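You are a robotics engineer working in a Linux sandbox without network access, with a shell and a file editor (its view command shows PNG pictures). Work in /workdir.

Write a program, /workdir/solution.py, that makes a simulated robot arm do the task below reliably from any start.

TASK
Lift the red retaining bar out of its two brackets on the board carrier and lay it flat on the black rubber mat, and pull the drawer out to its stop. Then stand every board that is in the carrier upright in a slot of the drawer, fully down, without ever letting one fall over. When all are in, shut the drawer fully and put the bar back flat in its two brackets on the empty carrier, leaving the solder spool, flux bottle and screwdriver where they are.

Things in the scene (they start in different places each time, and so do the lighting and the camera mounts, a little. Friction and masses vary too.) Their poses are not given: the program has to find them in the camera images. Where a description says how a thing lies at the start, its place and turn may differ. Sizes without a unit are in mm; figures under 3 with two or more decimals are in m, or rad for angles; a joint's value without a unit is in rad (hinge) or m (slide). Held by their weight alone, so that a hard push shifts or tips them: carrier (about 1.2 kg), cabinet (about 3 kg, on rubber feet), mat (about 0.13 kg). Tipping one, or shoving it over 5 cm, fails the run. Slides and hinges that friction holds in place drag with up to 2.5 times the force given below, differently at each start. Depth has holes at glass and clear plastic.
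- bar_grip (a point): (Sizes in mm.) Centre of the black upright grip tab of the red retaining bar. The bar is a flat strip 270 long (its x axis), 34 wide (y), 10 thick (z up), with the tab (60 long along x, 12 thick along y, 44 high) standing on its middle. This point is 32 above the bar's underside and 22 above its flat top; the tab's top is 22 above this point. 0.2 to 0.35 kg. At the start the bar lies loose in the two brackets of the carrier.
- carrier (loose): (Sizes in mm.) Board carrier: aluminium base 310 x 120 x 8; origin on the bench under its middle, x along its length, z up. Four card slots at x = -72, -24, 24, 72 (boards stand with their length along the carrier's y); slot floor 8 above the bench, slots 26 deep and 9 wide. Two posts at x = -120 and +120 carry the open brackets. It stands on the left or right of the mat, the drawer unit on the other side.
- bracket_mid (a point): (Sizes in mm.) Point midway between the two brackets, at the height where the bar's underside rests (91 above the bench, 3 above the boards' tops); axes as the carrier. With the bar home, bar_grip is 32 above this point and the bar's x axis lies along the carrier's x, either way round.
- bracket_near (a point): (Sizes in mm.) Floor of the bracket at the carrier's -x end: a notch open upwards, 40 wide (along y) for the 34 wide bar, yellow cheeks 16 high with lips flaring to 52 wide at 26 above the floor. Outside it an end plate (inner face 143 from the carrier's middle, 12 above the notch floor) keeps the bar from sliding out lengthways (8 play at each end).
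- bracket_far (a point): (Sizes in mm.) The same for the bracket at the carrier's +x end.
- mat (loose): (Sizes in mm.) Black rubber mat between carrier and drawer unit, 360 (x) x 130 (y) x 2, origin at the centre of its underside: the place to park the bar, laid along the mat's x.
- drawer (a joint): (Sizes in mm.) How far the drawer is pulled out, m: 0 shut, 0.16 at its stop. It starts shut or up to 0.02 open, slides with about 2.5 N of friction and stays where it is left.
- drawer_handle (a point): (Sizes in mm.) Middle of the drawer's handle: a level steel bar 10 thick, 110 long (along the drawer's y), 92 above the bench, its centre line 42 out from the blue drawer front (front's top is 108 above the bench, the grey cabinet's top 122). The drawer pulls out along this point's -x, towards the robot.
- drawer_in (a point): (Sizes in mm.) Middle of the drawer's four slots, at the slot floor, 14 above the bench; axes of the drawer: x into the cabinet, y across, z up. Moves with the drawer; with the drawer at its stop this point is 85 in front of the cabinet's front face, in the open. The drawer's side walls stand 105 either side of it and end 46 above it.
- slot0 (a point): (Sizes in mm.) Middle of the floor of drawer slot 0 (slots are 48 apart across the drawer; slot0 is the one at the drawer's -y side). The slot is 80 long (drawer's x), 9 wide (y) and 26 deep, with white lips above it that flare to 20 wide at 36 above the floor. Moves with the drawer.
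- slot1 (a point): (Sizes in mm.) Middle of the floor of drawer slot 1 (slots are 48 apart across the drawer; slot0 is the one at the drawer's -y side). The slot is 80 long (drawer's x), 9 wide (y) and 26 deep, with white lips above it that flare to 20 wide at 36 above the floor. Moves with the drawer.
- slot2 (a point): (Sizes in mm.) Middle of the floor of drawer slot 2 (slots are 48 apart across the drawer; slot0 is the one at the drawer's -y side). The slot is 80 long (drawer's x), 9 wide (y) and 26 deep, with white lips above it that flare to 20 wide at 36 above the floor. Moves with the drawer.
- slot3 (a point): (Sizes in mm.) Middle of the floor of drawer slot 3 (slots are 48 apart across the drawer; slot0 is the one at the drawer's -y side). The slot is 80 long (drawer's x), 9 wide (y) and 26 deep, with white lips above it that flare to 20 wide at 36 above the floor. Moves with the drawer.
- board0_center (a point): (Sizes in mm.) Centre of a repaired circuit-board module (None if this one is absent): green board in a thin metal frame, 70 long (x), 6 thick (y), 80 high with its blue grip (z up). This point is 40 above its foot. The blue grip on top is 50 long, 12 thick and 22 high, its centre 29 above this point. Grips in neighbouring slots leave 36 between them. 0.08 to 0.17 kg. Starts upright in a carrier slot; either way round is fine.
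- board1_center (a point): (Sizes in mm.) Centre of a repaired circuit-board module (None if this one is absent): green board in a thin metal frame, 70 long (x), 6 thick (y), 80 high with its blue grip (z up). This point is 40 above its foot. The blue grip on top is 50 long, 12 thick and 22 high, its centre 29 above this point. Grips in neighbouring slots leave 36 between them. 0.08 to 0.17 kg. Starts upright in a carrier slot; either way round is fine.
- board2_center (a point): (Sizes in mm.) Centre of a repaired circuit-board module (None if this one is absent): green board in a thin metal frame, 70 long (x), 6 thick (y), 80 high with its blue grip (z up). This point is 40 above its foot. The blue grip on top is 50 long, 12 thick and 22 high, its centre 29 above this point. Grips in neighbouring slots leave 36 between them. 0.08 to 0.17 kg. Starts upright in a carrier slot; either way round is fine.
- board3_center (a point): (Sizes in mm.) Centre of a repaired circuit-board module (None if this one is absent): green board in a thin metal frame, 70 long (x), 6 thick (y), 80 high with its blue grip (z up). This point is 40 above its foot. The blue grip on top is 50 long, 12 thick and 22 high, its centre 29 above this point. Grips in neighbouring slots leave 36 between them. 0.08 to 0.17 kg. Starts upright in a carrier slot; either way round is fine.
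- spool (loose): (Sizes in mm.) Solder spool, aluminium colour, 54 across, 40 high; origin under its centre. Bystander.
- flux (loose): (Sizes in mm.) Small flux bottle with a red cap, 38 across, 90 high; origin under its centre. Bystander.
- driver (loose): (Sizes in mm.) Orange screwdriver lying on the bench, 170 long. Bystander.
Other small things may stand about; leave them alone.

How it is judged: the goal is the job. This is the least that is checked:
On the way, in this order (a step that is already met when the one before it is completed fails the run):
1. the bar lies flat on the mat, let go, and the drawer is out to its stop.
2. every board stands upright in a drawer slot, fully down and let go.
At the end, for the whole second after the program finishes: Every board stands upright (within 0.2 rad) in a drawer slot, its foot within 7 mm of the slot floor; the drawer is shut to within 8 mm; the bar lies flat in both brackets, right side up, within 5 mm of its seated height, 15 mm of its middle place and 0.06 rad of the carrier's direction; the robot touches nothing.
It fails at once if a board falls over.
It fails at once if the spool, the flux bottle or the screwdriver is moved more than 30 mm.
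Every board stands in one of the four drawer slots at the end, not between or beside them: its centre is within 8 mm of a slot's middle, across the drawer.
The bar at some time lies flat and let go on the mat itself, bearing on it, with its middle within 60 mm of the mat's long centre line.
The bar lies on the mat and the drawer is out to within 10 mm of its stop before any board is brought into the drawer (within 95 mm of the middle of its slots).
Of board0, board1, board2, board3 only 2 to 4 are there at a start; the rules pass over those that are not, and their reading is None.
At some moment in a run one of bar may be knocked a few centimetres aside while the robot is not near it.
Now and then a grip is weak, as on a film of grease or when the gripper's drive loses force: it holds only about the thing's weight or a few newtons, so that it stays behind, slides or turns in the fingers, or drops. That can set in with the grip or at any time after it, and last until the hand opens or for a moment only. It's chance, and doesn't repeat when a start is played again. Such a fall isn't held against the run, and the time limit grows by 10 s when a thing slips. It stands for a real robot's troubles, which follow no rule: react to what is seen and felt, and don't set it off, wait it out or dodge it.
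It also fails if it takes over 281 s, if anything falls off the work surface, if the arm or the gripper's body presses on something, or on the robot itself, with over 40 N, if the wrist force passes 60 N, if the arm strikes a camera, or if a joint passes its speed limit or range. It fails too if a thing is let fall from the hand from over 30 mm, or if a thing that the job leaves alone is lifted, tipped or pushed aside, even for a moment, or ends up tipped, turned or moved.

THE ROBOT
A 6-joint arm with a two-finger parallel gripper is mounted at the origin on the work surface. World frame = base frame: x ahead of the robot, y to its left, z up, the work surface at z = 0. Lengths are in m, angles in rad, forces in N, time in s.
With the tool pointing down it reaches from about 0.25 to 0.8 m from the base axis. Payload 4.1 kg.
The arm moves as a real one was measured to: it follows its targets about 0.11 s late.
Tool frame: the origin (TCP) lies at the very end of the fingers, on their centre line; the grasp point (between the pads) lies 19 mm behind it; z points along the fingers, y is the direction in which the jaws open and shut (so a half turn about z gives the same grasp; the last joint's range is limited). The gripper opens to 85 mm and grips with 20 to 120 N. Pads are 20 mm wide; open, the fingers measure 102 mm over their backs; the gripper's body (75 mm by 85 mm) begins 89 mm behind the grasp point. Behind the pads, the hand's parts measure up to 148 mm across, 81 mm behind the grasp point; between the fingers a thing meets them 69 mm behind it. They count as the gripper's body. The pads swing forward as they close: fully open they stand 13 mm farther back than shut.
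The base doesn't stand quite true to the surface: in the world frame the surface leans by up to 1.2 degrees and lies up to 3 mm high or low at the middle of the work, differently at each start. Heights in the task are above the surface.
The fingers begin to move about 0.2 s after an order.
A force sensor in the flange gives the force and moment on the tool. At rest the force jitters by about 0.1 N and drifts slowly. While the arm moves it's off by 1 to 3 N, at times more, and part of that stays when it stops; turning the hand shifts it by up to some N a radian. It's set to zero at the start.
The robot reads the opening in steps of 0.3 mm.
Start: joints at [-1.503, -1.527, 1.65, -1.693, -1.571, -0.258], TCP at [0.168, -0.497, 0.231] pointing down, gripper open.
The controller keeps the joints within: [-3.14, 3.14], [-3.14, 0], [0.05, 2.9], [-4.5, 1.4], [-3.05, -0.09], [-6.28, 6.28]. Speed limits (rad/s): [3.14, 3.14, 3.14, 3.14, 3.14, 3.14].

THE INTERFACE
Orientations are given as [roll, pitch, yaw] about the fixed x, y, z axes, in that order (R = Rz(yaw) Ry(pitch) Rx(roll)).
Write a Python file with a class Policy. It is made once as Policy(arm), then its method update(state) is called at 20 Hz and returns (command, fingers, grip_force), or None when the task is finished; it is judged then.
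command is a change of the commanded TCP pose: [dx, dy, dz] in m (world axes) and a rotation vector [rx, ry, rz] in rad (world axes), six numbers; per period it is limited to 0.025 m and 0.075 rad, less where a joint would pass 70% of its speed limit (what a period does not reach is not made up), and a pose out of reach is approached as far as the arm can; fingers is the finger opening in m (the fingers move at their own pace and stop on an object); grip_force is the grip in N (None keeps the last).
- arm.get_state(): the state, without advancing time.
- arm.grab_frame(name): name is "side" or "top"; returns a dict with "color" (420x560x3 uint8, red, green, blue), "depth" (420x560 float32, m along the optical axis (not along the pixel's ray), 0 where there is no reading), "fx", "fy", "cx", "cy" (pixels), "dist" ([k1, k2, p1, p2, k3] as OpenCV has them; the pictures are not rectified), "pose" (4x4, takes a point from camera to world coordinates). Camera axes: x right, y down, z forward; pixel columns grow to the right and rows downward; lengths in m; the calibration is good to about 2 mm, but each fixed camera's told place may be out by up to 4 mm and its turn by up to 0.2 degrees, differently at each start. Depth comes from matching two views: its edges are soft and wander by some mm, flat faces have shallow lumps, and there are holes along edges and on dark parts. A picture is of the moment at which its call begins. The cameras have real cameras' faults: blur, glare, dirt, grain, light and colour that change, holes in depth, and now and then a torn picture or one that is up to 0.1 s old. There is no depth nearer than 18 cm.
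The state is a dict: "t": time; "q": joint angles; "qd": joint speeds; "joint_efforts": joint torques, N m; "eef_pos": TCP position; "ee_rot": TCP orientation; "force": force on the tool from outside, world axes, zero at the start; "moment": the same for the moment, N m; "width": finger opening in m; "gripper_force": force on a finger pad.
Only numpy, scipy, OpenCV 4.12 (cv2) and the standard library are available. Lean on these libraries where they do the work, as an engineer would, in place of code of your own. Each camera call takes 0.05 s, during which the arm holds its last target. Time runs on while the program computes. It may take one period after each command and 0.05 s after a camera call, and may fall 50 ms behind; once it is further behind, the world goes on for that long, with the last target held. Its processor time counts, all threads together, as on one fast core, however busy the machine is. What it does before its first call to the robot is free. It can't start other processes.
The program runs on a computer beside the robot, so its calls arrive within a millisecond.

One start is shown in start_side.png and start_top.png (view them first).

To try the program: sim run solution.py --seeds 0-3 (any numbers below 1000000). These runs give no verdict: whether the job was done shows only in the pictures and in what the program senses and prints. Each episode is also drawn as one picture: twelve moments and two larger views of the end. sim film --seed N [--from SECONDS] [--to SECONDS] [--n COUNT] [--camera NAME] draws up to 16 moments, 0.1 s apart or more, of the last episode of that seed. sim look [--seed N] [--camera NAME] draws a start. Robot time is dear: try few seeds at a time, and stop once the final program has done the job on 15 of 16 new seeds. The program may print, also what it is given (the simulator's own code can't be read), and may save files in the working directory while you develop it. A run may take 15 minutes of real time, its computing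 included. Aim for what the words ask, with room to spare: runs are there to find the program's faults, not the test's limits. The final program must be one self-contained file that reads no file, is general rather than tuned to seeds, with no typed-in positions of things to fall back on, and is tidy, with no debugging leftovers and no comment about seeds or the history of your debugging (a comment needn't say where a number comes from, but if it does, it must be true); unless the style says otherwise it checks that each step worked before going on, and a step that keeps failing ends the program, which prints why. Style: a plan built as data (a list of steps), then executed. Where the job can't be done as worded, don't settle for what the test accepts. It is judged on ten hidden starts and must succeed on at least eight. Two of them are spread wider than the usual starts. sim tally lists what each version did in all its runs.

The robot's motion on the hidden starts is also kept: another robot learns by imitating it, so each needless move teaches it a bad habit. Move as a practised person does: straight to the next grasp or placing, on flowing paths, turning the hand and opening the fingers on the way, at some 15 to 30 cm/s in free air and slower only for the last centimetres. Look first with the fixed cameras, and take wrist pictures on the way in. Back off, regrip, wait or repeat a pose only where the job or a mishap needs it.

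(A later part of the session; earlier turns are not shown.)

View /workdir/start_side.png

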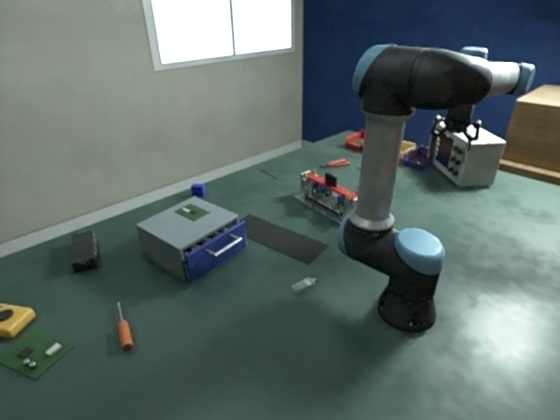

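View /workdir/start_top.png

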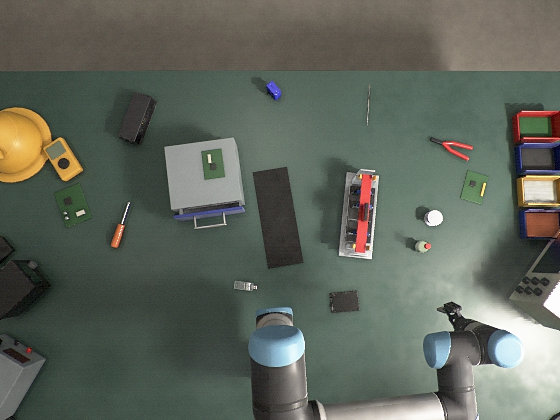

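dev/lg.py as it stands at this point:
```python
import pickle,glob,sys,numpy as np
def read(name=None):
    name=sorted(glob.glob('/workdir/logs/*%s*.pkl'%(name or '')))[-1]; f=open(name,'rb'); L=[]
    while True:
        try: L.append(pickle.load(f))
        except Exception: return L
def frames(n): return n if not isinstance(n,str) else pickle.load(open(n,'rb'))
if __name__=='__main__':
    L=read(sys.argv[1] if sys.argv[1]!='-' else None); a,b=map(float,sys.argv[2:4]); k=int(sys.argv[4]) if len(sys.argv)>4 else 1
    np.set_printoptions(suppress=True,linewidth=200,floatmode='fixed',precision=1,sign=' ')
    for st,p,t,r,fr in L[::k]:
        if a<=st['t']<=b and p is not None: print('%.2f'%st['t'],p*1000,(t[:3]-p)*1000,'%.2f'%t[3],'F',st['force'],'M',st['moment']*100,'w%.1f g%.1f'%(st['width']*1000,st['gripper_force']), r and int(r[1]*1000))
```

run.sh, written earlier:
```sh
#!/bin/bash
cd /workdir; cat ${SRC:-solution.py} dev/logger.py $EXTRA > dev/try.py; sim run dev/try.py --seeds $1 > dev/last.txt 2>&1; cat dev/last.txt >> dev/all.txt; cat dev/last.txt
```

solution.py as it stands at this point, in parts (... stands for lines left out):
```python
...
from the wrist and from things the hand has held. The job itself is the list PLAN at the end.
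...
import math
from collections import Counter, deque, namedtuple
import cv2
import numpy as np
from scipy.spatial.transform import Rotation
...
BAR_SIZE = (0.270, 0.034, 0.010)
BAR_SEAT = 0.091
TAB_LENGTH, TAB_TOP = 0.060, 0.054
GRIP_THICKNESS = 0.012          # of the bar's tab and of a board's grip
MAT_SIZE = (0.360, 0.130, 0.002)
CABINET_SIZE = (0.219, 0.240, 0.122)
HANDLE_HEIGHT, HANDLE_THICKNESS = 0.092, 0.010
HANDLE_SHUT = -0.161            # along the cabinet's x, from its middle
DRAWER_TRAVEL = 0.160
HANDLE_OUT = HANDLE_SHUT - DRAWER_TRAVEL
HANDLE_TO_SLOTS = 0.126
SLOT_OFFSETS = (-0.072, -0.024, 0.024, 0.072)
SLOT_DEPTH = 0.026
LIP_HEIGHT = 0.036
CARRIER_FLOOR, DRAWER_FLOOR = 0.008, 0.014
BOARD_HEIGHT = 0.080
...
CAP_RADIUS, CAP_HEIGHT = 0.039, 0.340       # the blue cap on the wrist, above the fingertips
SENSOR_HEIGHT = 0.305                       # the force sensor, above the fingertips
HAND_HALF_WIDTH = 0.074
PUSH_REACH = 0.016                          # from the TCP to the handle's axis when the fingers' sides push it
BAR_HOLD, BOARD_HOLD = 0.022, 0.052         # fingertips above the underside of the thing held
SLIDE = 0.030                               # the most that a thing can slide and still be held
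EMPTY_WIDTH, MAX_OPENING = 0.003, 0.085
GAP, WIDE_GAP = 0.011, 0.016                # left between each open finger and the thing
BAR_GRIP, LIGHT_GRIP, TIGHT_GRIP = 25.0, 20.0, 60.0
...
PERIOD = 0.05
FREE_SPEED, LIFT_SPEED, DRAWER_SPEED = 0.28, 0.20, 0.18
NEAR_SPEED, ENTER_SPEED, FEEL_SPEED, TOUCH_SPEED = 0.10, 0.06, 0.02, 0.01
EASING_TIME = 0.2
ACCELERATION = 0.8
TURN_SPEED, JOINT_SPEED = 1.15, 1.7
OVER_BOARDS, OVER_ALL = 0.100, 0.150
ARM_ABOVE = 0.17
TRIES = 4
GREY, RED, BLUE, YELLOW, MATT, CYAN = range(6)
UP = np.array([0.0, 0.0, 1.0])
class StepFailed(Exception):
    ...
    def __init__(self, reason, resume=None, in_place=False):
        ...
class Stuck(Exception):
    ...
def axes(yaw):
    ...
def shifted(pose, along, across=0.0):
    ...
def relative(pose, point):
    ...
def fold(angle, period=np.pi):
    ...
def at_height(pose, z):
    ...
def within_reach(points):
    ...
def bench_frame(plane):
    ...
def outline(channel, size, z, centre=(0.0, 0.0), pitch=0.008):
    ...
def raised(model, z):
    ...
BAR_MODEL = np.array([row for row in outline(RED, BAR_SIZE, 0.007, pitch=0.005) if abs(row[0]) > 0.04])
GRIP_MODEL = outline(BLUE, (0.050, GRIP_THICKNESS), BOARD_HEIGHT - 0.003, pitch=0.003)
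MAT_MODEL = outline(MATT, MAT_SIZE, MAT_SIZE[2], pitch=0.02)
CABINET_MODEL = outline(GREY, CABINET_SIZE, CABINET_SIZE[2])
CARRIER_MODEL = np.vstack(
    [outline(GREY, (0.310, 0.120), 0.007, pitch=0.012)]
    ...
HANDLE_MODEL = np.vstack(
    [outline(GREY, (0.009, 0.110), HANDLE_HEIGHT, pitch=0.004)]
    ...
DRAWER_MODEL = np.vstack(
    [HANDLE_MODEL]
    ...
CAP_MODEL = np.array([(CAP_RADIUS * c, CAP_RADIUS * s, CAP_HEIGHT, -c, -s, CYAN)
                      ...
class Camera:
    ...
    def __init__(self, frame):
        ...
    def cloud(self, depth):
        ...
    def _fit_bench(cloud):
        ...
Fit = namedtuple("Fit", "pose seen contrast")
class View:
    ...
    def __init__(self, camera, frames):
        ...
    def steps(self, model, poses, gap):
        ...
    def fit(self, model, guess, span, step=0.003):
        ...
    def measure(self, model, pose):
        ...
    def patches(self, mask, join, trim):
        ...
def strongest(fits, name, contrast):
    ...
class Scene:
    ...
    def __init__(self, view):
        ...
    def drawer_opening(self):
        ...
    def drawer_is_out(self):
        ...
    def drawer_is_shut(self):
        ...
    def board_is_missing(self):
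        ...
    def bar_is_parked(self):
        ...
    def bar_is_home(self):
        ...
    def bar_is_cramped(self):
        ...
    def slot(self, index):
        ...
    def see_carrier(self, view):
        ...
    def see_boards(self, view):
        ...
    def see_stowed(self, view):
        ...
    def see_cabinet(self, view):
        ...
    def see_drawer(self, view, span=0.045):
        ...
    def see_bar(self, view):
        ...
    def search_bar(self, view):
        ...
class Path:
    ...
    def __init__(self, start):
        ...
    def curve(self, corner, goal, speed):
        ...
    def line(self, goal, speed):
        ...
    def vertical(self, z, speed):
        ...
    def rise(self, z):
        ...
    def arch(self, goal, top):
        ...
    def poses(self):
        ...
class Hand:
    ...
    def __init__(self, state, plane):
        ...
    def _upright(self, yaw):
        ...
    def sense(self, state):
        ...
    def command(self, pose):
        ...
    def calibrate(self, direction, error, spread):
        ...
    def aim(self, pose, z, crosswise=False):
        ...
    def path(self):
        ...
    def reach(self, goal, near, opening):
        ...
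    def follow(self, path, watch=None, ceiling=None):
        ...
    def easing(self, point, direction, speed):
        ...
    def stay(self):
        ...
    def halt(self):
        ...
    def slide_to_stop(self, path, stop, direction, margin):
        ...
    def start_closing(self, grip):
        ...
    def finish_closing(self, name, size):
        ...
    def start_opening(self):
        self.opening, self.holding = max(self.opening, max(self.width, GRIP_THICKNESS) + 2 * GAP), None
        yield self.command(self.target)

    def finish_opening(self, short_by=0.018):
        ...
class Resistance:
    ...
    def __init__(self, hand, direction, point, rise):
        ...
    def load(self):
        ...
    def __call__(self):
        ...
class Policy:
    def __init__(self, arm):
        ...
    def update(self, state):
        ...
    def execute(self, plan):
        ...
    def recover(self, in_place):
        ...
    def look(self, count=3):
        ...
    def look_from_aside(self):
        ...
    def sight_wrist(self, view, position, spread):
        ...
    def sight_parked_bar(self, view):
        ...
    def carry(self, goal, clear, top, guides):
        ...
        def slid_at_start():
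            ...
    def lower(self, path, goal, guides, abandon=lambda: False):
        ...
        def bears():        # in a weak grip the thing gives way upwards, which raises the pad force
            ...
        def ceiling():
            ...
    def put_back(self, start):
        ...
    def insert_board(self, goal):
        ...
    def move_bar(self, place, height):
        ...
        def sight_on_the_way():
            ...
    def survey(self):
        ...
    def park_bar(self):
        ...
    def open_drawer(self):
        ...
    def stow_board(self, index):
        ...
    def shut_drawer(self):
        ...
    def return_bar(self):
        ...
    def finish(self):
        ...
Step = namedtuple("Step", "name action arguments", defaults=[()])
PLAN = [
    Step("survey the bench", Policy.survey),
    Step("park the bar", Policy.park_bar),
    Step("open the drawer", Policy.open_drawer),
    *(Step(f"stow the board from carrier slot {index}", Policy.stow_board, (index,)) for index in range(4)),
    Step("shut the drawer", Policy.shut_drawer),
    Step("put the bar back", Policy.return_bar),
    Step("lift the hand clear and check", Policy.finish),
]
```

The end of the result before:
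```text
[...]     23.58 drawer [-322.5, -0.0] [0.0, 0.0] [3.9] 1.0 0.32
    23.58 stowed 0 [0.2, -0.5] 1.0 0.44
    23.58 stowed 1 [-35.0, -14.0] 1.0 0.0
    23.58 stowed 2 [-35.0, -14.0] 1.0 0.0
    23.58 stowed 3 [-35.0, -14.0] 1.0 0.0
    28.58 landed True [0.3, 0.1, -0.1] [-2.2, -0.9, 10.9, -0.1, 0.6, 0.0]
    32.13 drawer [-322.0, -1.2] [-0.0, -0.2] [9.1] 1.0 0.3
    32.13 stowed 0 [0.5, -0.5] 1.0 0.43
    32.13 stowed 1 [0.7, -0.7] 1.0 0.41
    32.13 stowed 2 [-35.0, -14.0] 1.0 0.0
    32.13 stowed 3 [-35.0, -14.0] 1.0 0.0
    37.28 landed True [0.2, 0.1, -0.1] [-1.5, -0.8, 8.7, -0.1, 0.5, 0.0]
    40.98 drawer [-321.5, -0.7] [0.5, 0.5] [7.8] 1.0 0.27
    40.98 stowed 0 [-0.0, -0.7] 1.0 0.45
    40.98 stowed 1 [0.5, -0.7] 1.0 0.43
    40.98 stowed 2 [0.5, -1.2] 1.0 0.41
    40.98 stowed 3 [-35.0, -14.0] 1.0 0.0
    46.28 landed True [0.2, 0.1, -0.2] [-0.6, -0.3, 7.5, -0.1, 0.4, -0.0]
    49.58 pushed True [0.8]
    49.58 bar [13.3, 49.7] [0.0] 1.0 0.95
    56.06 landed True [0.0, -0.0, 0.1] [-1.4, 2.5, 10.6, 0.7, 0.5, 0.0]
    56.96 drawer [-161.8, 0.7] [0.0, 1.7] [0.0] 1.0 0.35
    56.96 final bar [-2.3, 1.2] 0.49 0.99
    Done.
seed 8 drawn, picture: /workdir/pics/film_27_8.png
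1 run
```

```bash
cd /workdir; python3 - <<'E'
s=open('solution.py').read()
a='''        self.opening, self.holding = max(self.opening, max(self.width, GRIP_THICKNESS) + 2 * GAP), None
'''
b='''        self.opening = self.opening or max(self.width, GRIP_THICKNESS) + 2 * GAP
        self.holding = None
'''
assert a in s; open('solution.py','w').write(s.replace(a,b))
E
cat > dev/inject.py <<'E'

_errs = [(0.007, 0.0), (-0.008, 0.005), (0.0, -0.006), (0.009, -0.004)]
_ins = _Inner.insert_board
def _insert(self, goal):
    e = np.array(_errs.pop(0)); dbg('INJECT', e)
    goal[:2] += e @ axes(goal[3])
    yield from _ins(self, goal)
_Inner.insert_board = _insert
Scene.bar_is_cramped = property(lambda s: s.bar_height < .05)
E
EXTRA=dev/inject.py dev/run.sh 3 >/dev/null; grep -v -E ' board [0-3] | cabinet \[|STEP|-35.0|calibrate' dev/last.txt
```

```text
seed 3: ran (58.14 s, 0.24 s of it while the program computed)
  peaks (forces smoothed over 0.04 s; joint_speed as a share of its limit): {'wrist_N': 20.38, 'joint_speed': 0.29}
  printed:
    log /workdir/logs/1799217783195502646
    3.89 cap [0.7, -1.2] 0.2
    7.74 landed True [-0.2, 0.1, -0.3] [-12.0, 1.5, 26.5, 0.5, 3.6, 0.0]
    7.79 cap [-1.8, -0.5] 0.21
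    10.84 bar [0.4, -0.4] [-1.9] 1.0 0.85
    12.97 drawer [-322.1, -1.3] [2.5, -0.4] [4.5] 0.7 0.39
    12.97 pulled True [161.1]
    12.97 bar [0.8, -0.0] [1.9] 1.0 0.86
    15.74 drawer [-322.1, -1.8] [-0.0, -0.5] [7.1] 1.0 0.34
    15.74 stowed 0 [-34.1, -10.0] 1.0 0.0
    15.74 stowed 2 [18.0, 11.4] 1.0 0.0
    16.14 INJECT [7.0, 0.0]
    19.29 landed True [0.3, 0.0, 21.4] [-0.6, 1.3, 4.9, 0.6, 0.5, -0.0]
    19.44 landed True [-5.3, 0.6, 25.2] [0.7, 0.3, -0.6, -0.1, -0.1, -0.0]
    20.94 landed True [0.2, 0.2, -0.4] [-1.4, 2.5, 11.5, 0.6, 0.5, -0.0]
    23.84 drawer [-322.2, -1.8] [-0.0, 0.0] [9.7] 1.0 0.32
    23.84 stowed 3 [4.3, 0.0] 1.0 0.61
    24.24 INJECT [-8.0, 5.0]
    27.29 landed True [0.1, 0.8, 30.0] [0.8, 8.5, 5.7, 3.0, -0.4, -0.1]
    27.94 landed True [0.4, 0.3, 24.4] [-4.4, 6.6, 22.6, 2.5, 1.2, -0.1]
    27.99 landed True [5.2, 0.1, 24.2] [0.8, 0.2, 0.1, -0.0, -0.4, 0.1]
    29.44 landed True [0.1, 0.9, -0.5] [-3.2, 8.5, 13.0, 2.7, 0.9, -0.1]
    32.39 drawer [-321.0, -1.8] [1.2, 0.0] [9.7] 1.0 0.3
    32.39 stowed 0 [-34.6, -9.5] 1.0 0.0
    32.39 stowed 2 [-0.0, 0.5] 1.0 0.59
    32.39 stowed 3 [4.7, -0.5] 1.0 0.62
    32.79 INJECT [0.0, -6.0]
    35.99 landed True [0.2, -0.9, 24.7] [-1.0, -6.2, 1.1, -2.1, 0.1, -0.1]
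    37.44 landed True [0.2, -0.2, -0.7] [-0.2, 2.7, 9.4, 1.2, 0.3, 0.1]
    40.49 drawer [-321.0, -1.8] [-0.0, -0.0] [12.3] 1.0 0.28
    40.49 stowed 1 [2.3, 1.2] 1.0 0.6
    40.49 stowed 2 [0.0, -0.5] 1.0 0.58
    40.49 stowed 3 [5.3, -0.7] 1.0 0.62
    40.89 INJECT [9.0, -4.0]
    44.29 landed True [0.1, -0.4, 21.7] [-0.3, -1.1, 3.8, -0.6, 0.5, -0.0]
    45.79 landed True [0.2, -0.7, -1.0] [-1.4, 0.6, 9.1, 0.0, 0.4, -0.0]
    49.14 pushed True [0.5]
    49.14 bar [-52.1, -3.4] [0.0] 1.0 0.97
    54.34 landed True [-2.2, -2.1, 35.8] [1.7, 1.9, -4.2, 0.2, -0.2, 0.0]
    56.39 drawer [-161.0, -1.2] [0.5, -1.2] [0.0] 1.0 0.26
    56.69 drawer [-161.0, -1.2] [0.0, 0.0] [0.0] 1.0 0.26
    56.69 final bar [-4.2, 3.0] 1.0 0.99
    Done.
seed 3 drawn, picture: /workdir/pics/film_28_3.png
1 run
```

```bash
cd /workdir; python3 dev/lg.py - 51.2 54.6 3; python3 dev/lg.py - 18.9 19.6; python3 dev/lg.py - 7.2 7.9
```

```text
51.24 [ 425.3   38.8  119.7] [ -2.0   7.0 -29.5] -1.54 F [-0.4  0.5  0.5] M [ 14.2   5.7   2.2] w85.1 g0.0 85
51.39 [ 423.6   45.3   92.0] [ -0.2   0.5 -19.5] -1.54 F [-0.1 -0.5 -1.0] M [ 2.1  3.9  0.8] w85.1 g0.0 85
51.54 [ 423.3   45.8   73.2] [  0.0   0.0 -15.6] -1.54 F [ 0.5 -0.3 -1.0] M [-1.9  2.9  0.3] w85.1 g0.0 85
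51.69 [ 423.4   45.8   58.0] [ -0.1   0.0 -15.4] -1.54 F [-0.0 -0.6  0.4] M [-2.5  3.5  0.6] w85.1 g0.0 85
51.84 [ 423.4   45.8   43.1] [ -0.1   0.0 -15.1] -1.54 F [ 0.1 -0.1 -0.2] M [-0.2  3.1  0.1] w85.1 g0.0 85
51.99 [ 423.3   45.8   29.3] [ 0.1 -0.0 -5.3] -1.54 F [ 0.1  0.0 -0.9] M [-1.9  2.3  0.5] w85.1 g0.0 0
52.14 [ 423.2   45.8   24.4] [ 0.1 -0.0 -0.4] -1.54 F [ 0.5 -0.5 -0.5] M [-1.3  4.8  1.6] w85.1 g0.0 0
52.29 [ 423.3   45.8   24.0] [ 0.0  0.0 -0.0] -1.54 F [ 0.5 -0.0 -0.7] M [-1.1  1.8  0.5] w71.7 g0.0 0
52.44 [ 423.3   45.7   24.2] [ 0.1  0.0  1.1] -1.54 F [-5.6  0.0  9.7] M [  7.2 170.6  -0.0] w58.9 g24.6 0
52.59 [ 423.0   45.8   25.8] [ 0.4 -0.1 11.6] -1.54 F [-0.9 -0.3 -4.4] M [-3.8  5.5 -1.6] w58.6 g27.7 0
52.74 [ 423.1   45.8   36.8] [ 0.3 -0.0 15.4] -1.54 F [ 0.6 -0.2 -4.4] M [ 0.1  3.4  1.9] w58.6 g27.7 0
52.89 [ 423.1   45.8   52.1] [ 0.3 -0.0 25.1] -1.54 F [ 0.6 -0.7 -4.7] M [-0.8  2.3  0.1] w58.6 g27.7 0
53.04 [ 423.2   45.8   76.3] [ 0.2 -0.0 30.4] -1.54 F [ 0.8  0.1 -4.4] M [-1.3  3.7  1.1] w58.6 g27.7 0
53.19 [ 423.4   45.8  105.4] [-0.0  0.0 30.5] -1.54 F [ 0.7 -0.9 -4.2] M [-3.6  0.8  0.5] w58.6 g27.7 0
53.34 [ 423.5   45.8  133.9] [  3.2   3.5  21.6] -1.54 F [ 0.3 -0.0 -2.8] M [-4.1  6.9  0.5] w58.6 g27.7 0
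53.49 [ 427.8   50.3  154.2] [ 18.9  19.8  13.1] -1.54 F [-0.5 -2.5 -4.5] M [-25.0  25.3  -0.8] w58.6 g27.7 0
53.64 [ 447.0   69.9  166.4] [ 28.2  29.7   5.1] -1.54 F [-0.1 -1.5 -2.7] M [-11.5  13.7   0.1] w58.6 g27.7 0
53.79 [ 474.3   98.3  171.2] [ 29.4  31.0   0.7] -1.54 F [ 0.1 -1.3 -4.0] M [-2.2  5.6 -1.1] w58.6 g27.7 0
53.94 [ 502.8  127.9  171.7] [29.4 31.0 -2.8] -1.54 F [ 0.8 -1.0 -3.3] M [-2.2  2.9  1.7] w58.6 g27.7 0
54.09 [ 531.2  157.4  168.6] [24.5 25.9 -9.4] -1.54 F [ 0.7 -0.2 -3.0] M [ 3.4 -5.4  0.4] w58.6 g27.7 0
54.24 [ 553.8  181.2  158.8] [  8.6   9.1 -16.0] -1.54 F [ 1.1 -0.3 -1.8] M [ 18.2 -19.2   0.8] w58.6 g27.7 0
54.39 [ 559.2  187.8  148.2] [-1.1 -2.0  5.6] -1.54 F [ 0.7 -0.5 -5.7] M [-0.8  8.1  0.2] w58.6 g27.8 80
54.54 [ 558.1  185.9  153.2] [-0.0 -0.2  0.6] -1.54 F [ 0.7 -0.5 -4.4] M [-3.1  2.8 -0.2] w58.6 g27.8 80
18.94 [ 453.1 -105.7  109.7] [  0.2  -0.1 -11.5] -3.24 F [ 0.2 -2.3 -1.9] M [-3.7  1.6  3.3] w10.8 g22.2 0
18.99 [ 453.1 -105.7  105.3] [  0.2  -0.1 -10.0] -3.24 F [-0.5 -2.3 -2.4] M [-3.7  4.4  1.9] w10.8 g22.2 0
19.04 [ 453.1 -105.8  101.7] [ 0.1 -0.1 -9.4] -3.24 F [ 0.1 -2.3 -1.4] M [-4.0  3.3  1.5] w10.8 g22.2 0
19.09 [ 453.2 -105.8   98.5] [ 0.1 -0.0 -9.2] -3.24 F [-0.5 -2.2 -1.8] M [-5.4  2.8  2.2] w10.8 g22.2 0
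19.14 [ 453.2 -105.8   95.5] [ 0.1 -0.0 -9.2] -3.24 F [-0.6 -2.7 -2.1] M [-7.5  3.2  2.8] w10.8 g22.2 0
19.19 [ 453.2 -105.8   92.5] [ 0.0 -0.0 -9.1] -3.24 F [-0.9 -1.6 -0.3] M [ 40.7   2.3   0.9] w10.8 g22.3 0
19.24 [ 453.6 -105.8   89.9] [ 0.0  0.0  0.0] -3.24 F [ 0.2 -0.3  9.8] M [ 78.6   2.0   2.7] w10.8 g23.2 0
19.29 [ 453.6 -105.8   87.4] [ 0.0  0.0  3.7] -3.24 F [-1.2 -1.0  2.8] M [ 60.5  56.5   0.7] w10.8 g22.8 0
19.34 [ 453.1 -105.5   87.1] [ 0.6 -0.2  6.3] -3.24 F [-0.5 -2.0 -2.1] M [ 11.4   7.7   0.0] w10.8 g22.3 0
19.39 [ 453.5 -105.6   89.0] [ 0.0  0.0  0.0] -3.24 F [ 1.3 -2.1  7.5] M [ 40.4 -35.5   0.1] w10.8 g23.2 0
19.44 [ 454.0 -105.8   91.2] [-0.5  0.2 -1.1] -3.24 F [-0.2 -0.9  0.7] M [ 45.4 -11.6   1.5] w10.8 g22.4 0
19.49 [ 453.9 -105.8   91.1] [-0.5  0.1  1.3] -3.24 F [ 0.7 -1.6  3.8] M [ 37.9 -26.5   0.1] w10.8 g22.8 0
19.54 [ 453.9 -105.7   90.7] [-0.4  0.1  4.6] -3.24 F [ 0.6 -1.8  3.1] M [ 29.3 -10.5   0.7] w10.8 g22.8 0
19.59 [ 453.7 -105.6   91.3] [ 0.4 -0.1  5.7] -3.24 F [ 0.6 -2.3  0.7] M [ 18.8 -16.2   0.8] w10.8 g22.6 0
7.24 [ 475.2   51.1   29.7] [ 0.3 -0.0 -2.8] 0.03 F [-0.7 -0.5 -4.4] M [-2.0  5.3 -1.6] w10.8 g26.4 0
7.29 [ 475.2   51.1   28.4] [ 0.3 -0.0 -2.1] 0.03 F [-2.2 -0.8 -4.3] M [-1.3  4.8  0.2] w10.8 g26.4 0
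7.34 [ 475.2   51.1   27.5] [ 0.3 -0.0 -1.6] 0.03 F [-1.9 -0.5 -3.9] M [-2.6  6.7 -1.5] w10.8 g26.4 0
7.39 [ 475.3   51.1   26.8] [ 0.3 -0.0 -1.4] 0.03 F [-2.2 -0.3 -3.9] M [-2.9  6.4  0.3] w10.8 g26.4 0
7.44 [ 475.3   51.1   26.2] [ 0.3 -0.0 -1.4] 0.03 F [-2.4 -0.2 -4.2] M [-2.4  7.9 -2.5] w10.8 g26.4 0
7.49 [ 475.3   51.1   25.7] [ 0.3 -0.0 -1.3] 0.03 F [-2.0 -0.8 -4.2] M [-2.2  7.2 -1.1] w10.8 g26.4 0
7.54 [ 475.3   51.1   25.2] [ 0.2 -0.0 -1.3] 0.03 F [-1.5 -0.2 -3.8] M [-0.9  4.5 -0.5] w10.8 g26.4 0
7.59 [ 475.3   51.1   24.7] [ 0.2 -0.0 -1.3] 0.03 F [-1.5 -0.8 -3.8] M [-1.9  5.9 -0.9] w10.8 g26.4 0
7.64 [ 475.3   51.1   24.2] [ 0.2 -0.0 -1.3] 0.03 F [-1.7 -0.5 -4.0] M [-1.4  5.8 -1.2] w10.8 g26.4 0
7.69 [ 475.3   51.2   23.8] [ 0.0  0.0  0.0] 0.03 F [-8.4  1.9 10.6] M [  49.7  193.6    2.1] w10.8 g28.0 0
7.74 [ 475.4   51.2   23.7] [-0.0 -0.0  0.1] 0.03 F [-14.4   1.7  21.3] M [  52.4  367.4    2.3] w10.8 g29.2 34
7.79 [ 474.2   50.9   23.8] [ 0.0 -0.0 -0.1] 0.03 F [-7.4  1.0  8.1] M [  24.1  170.0    0.1] w10.8 g27.7 34
```

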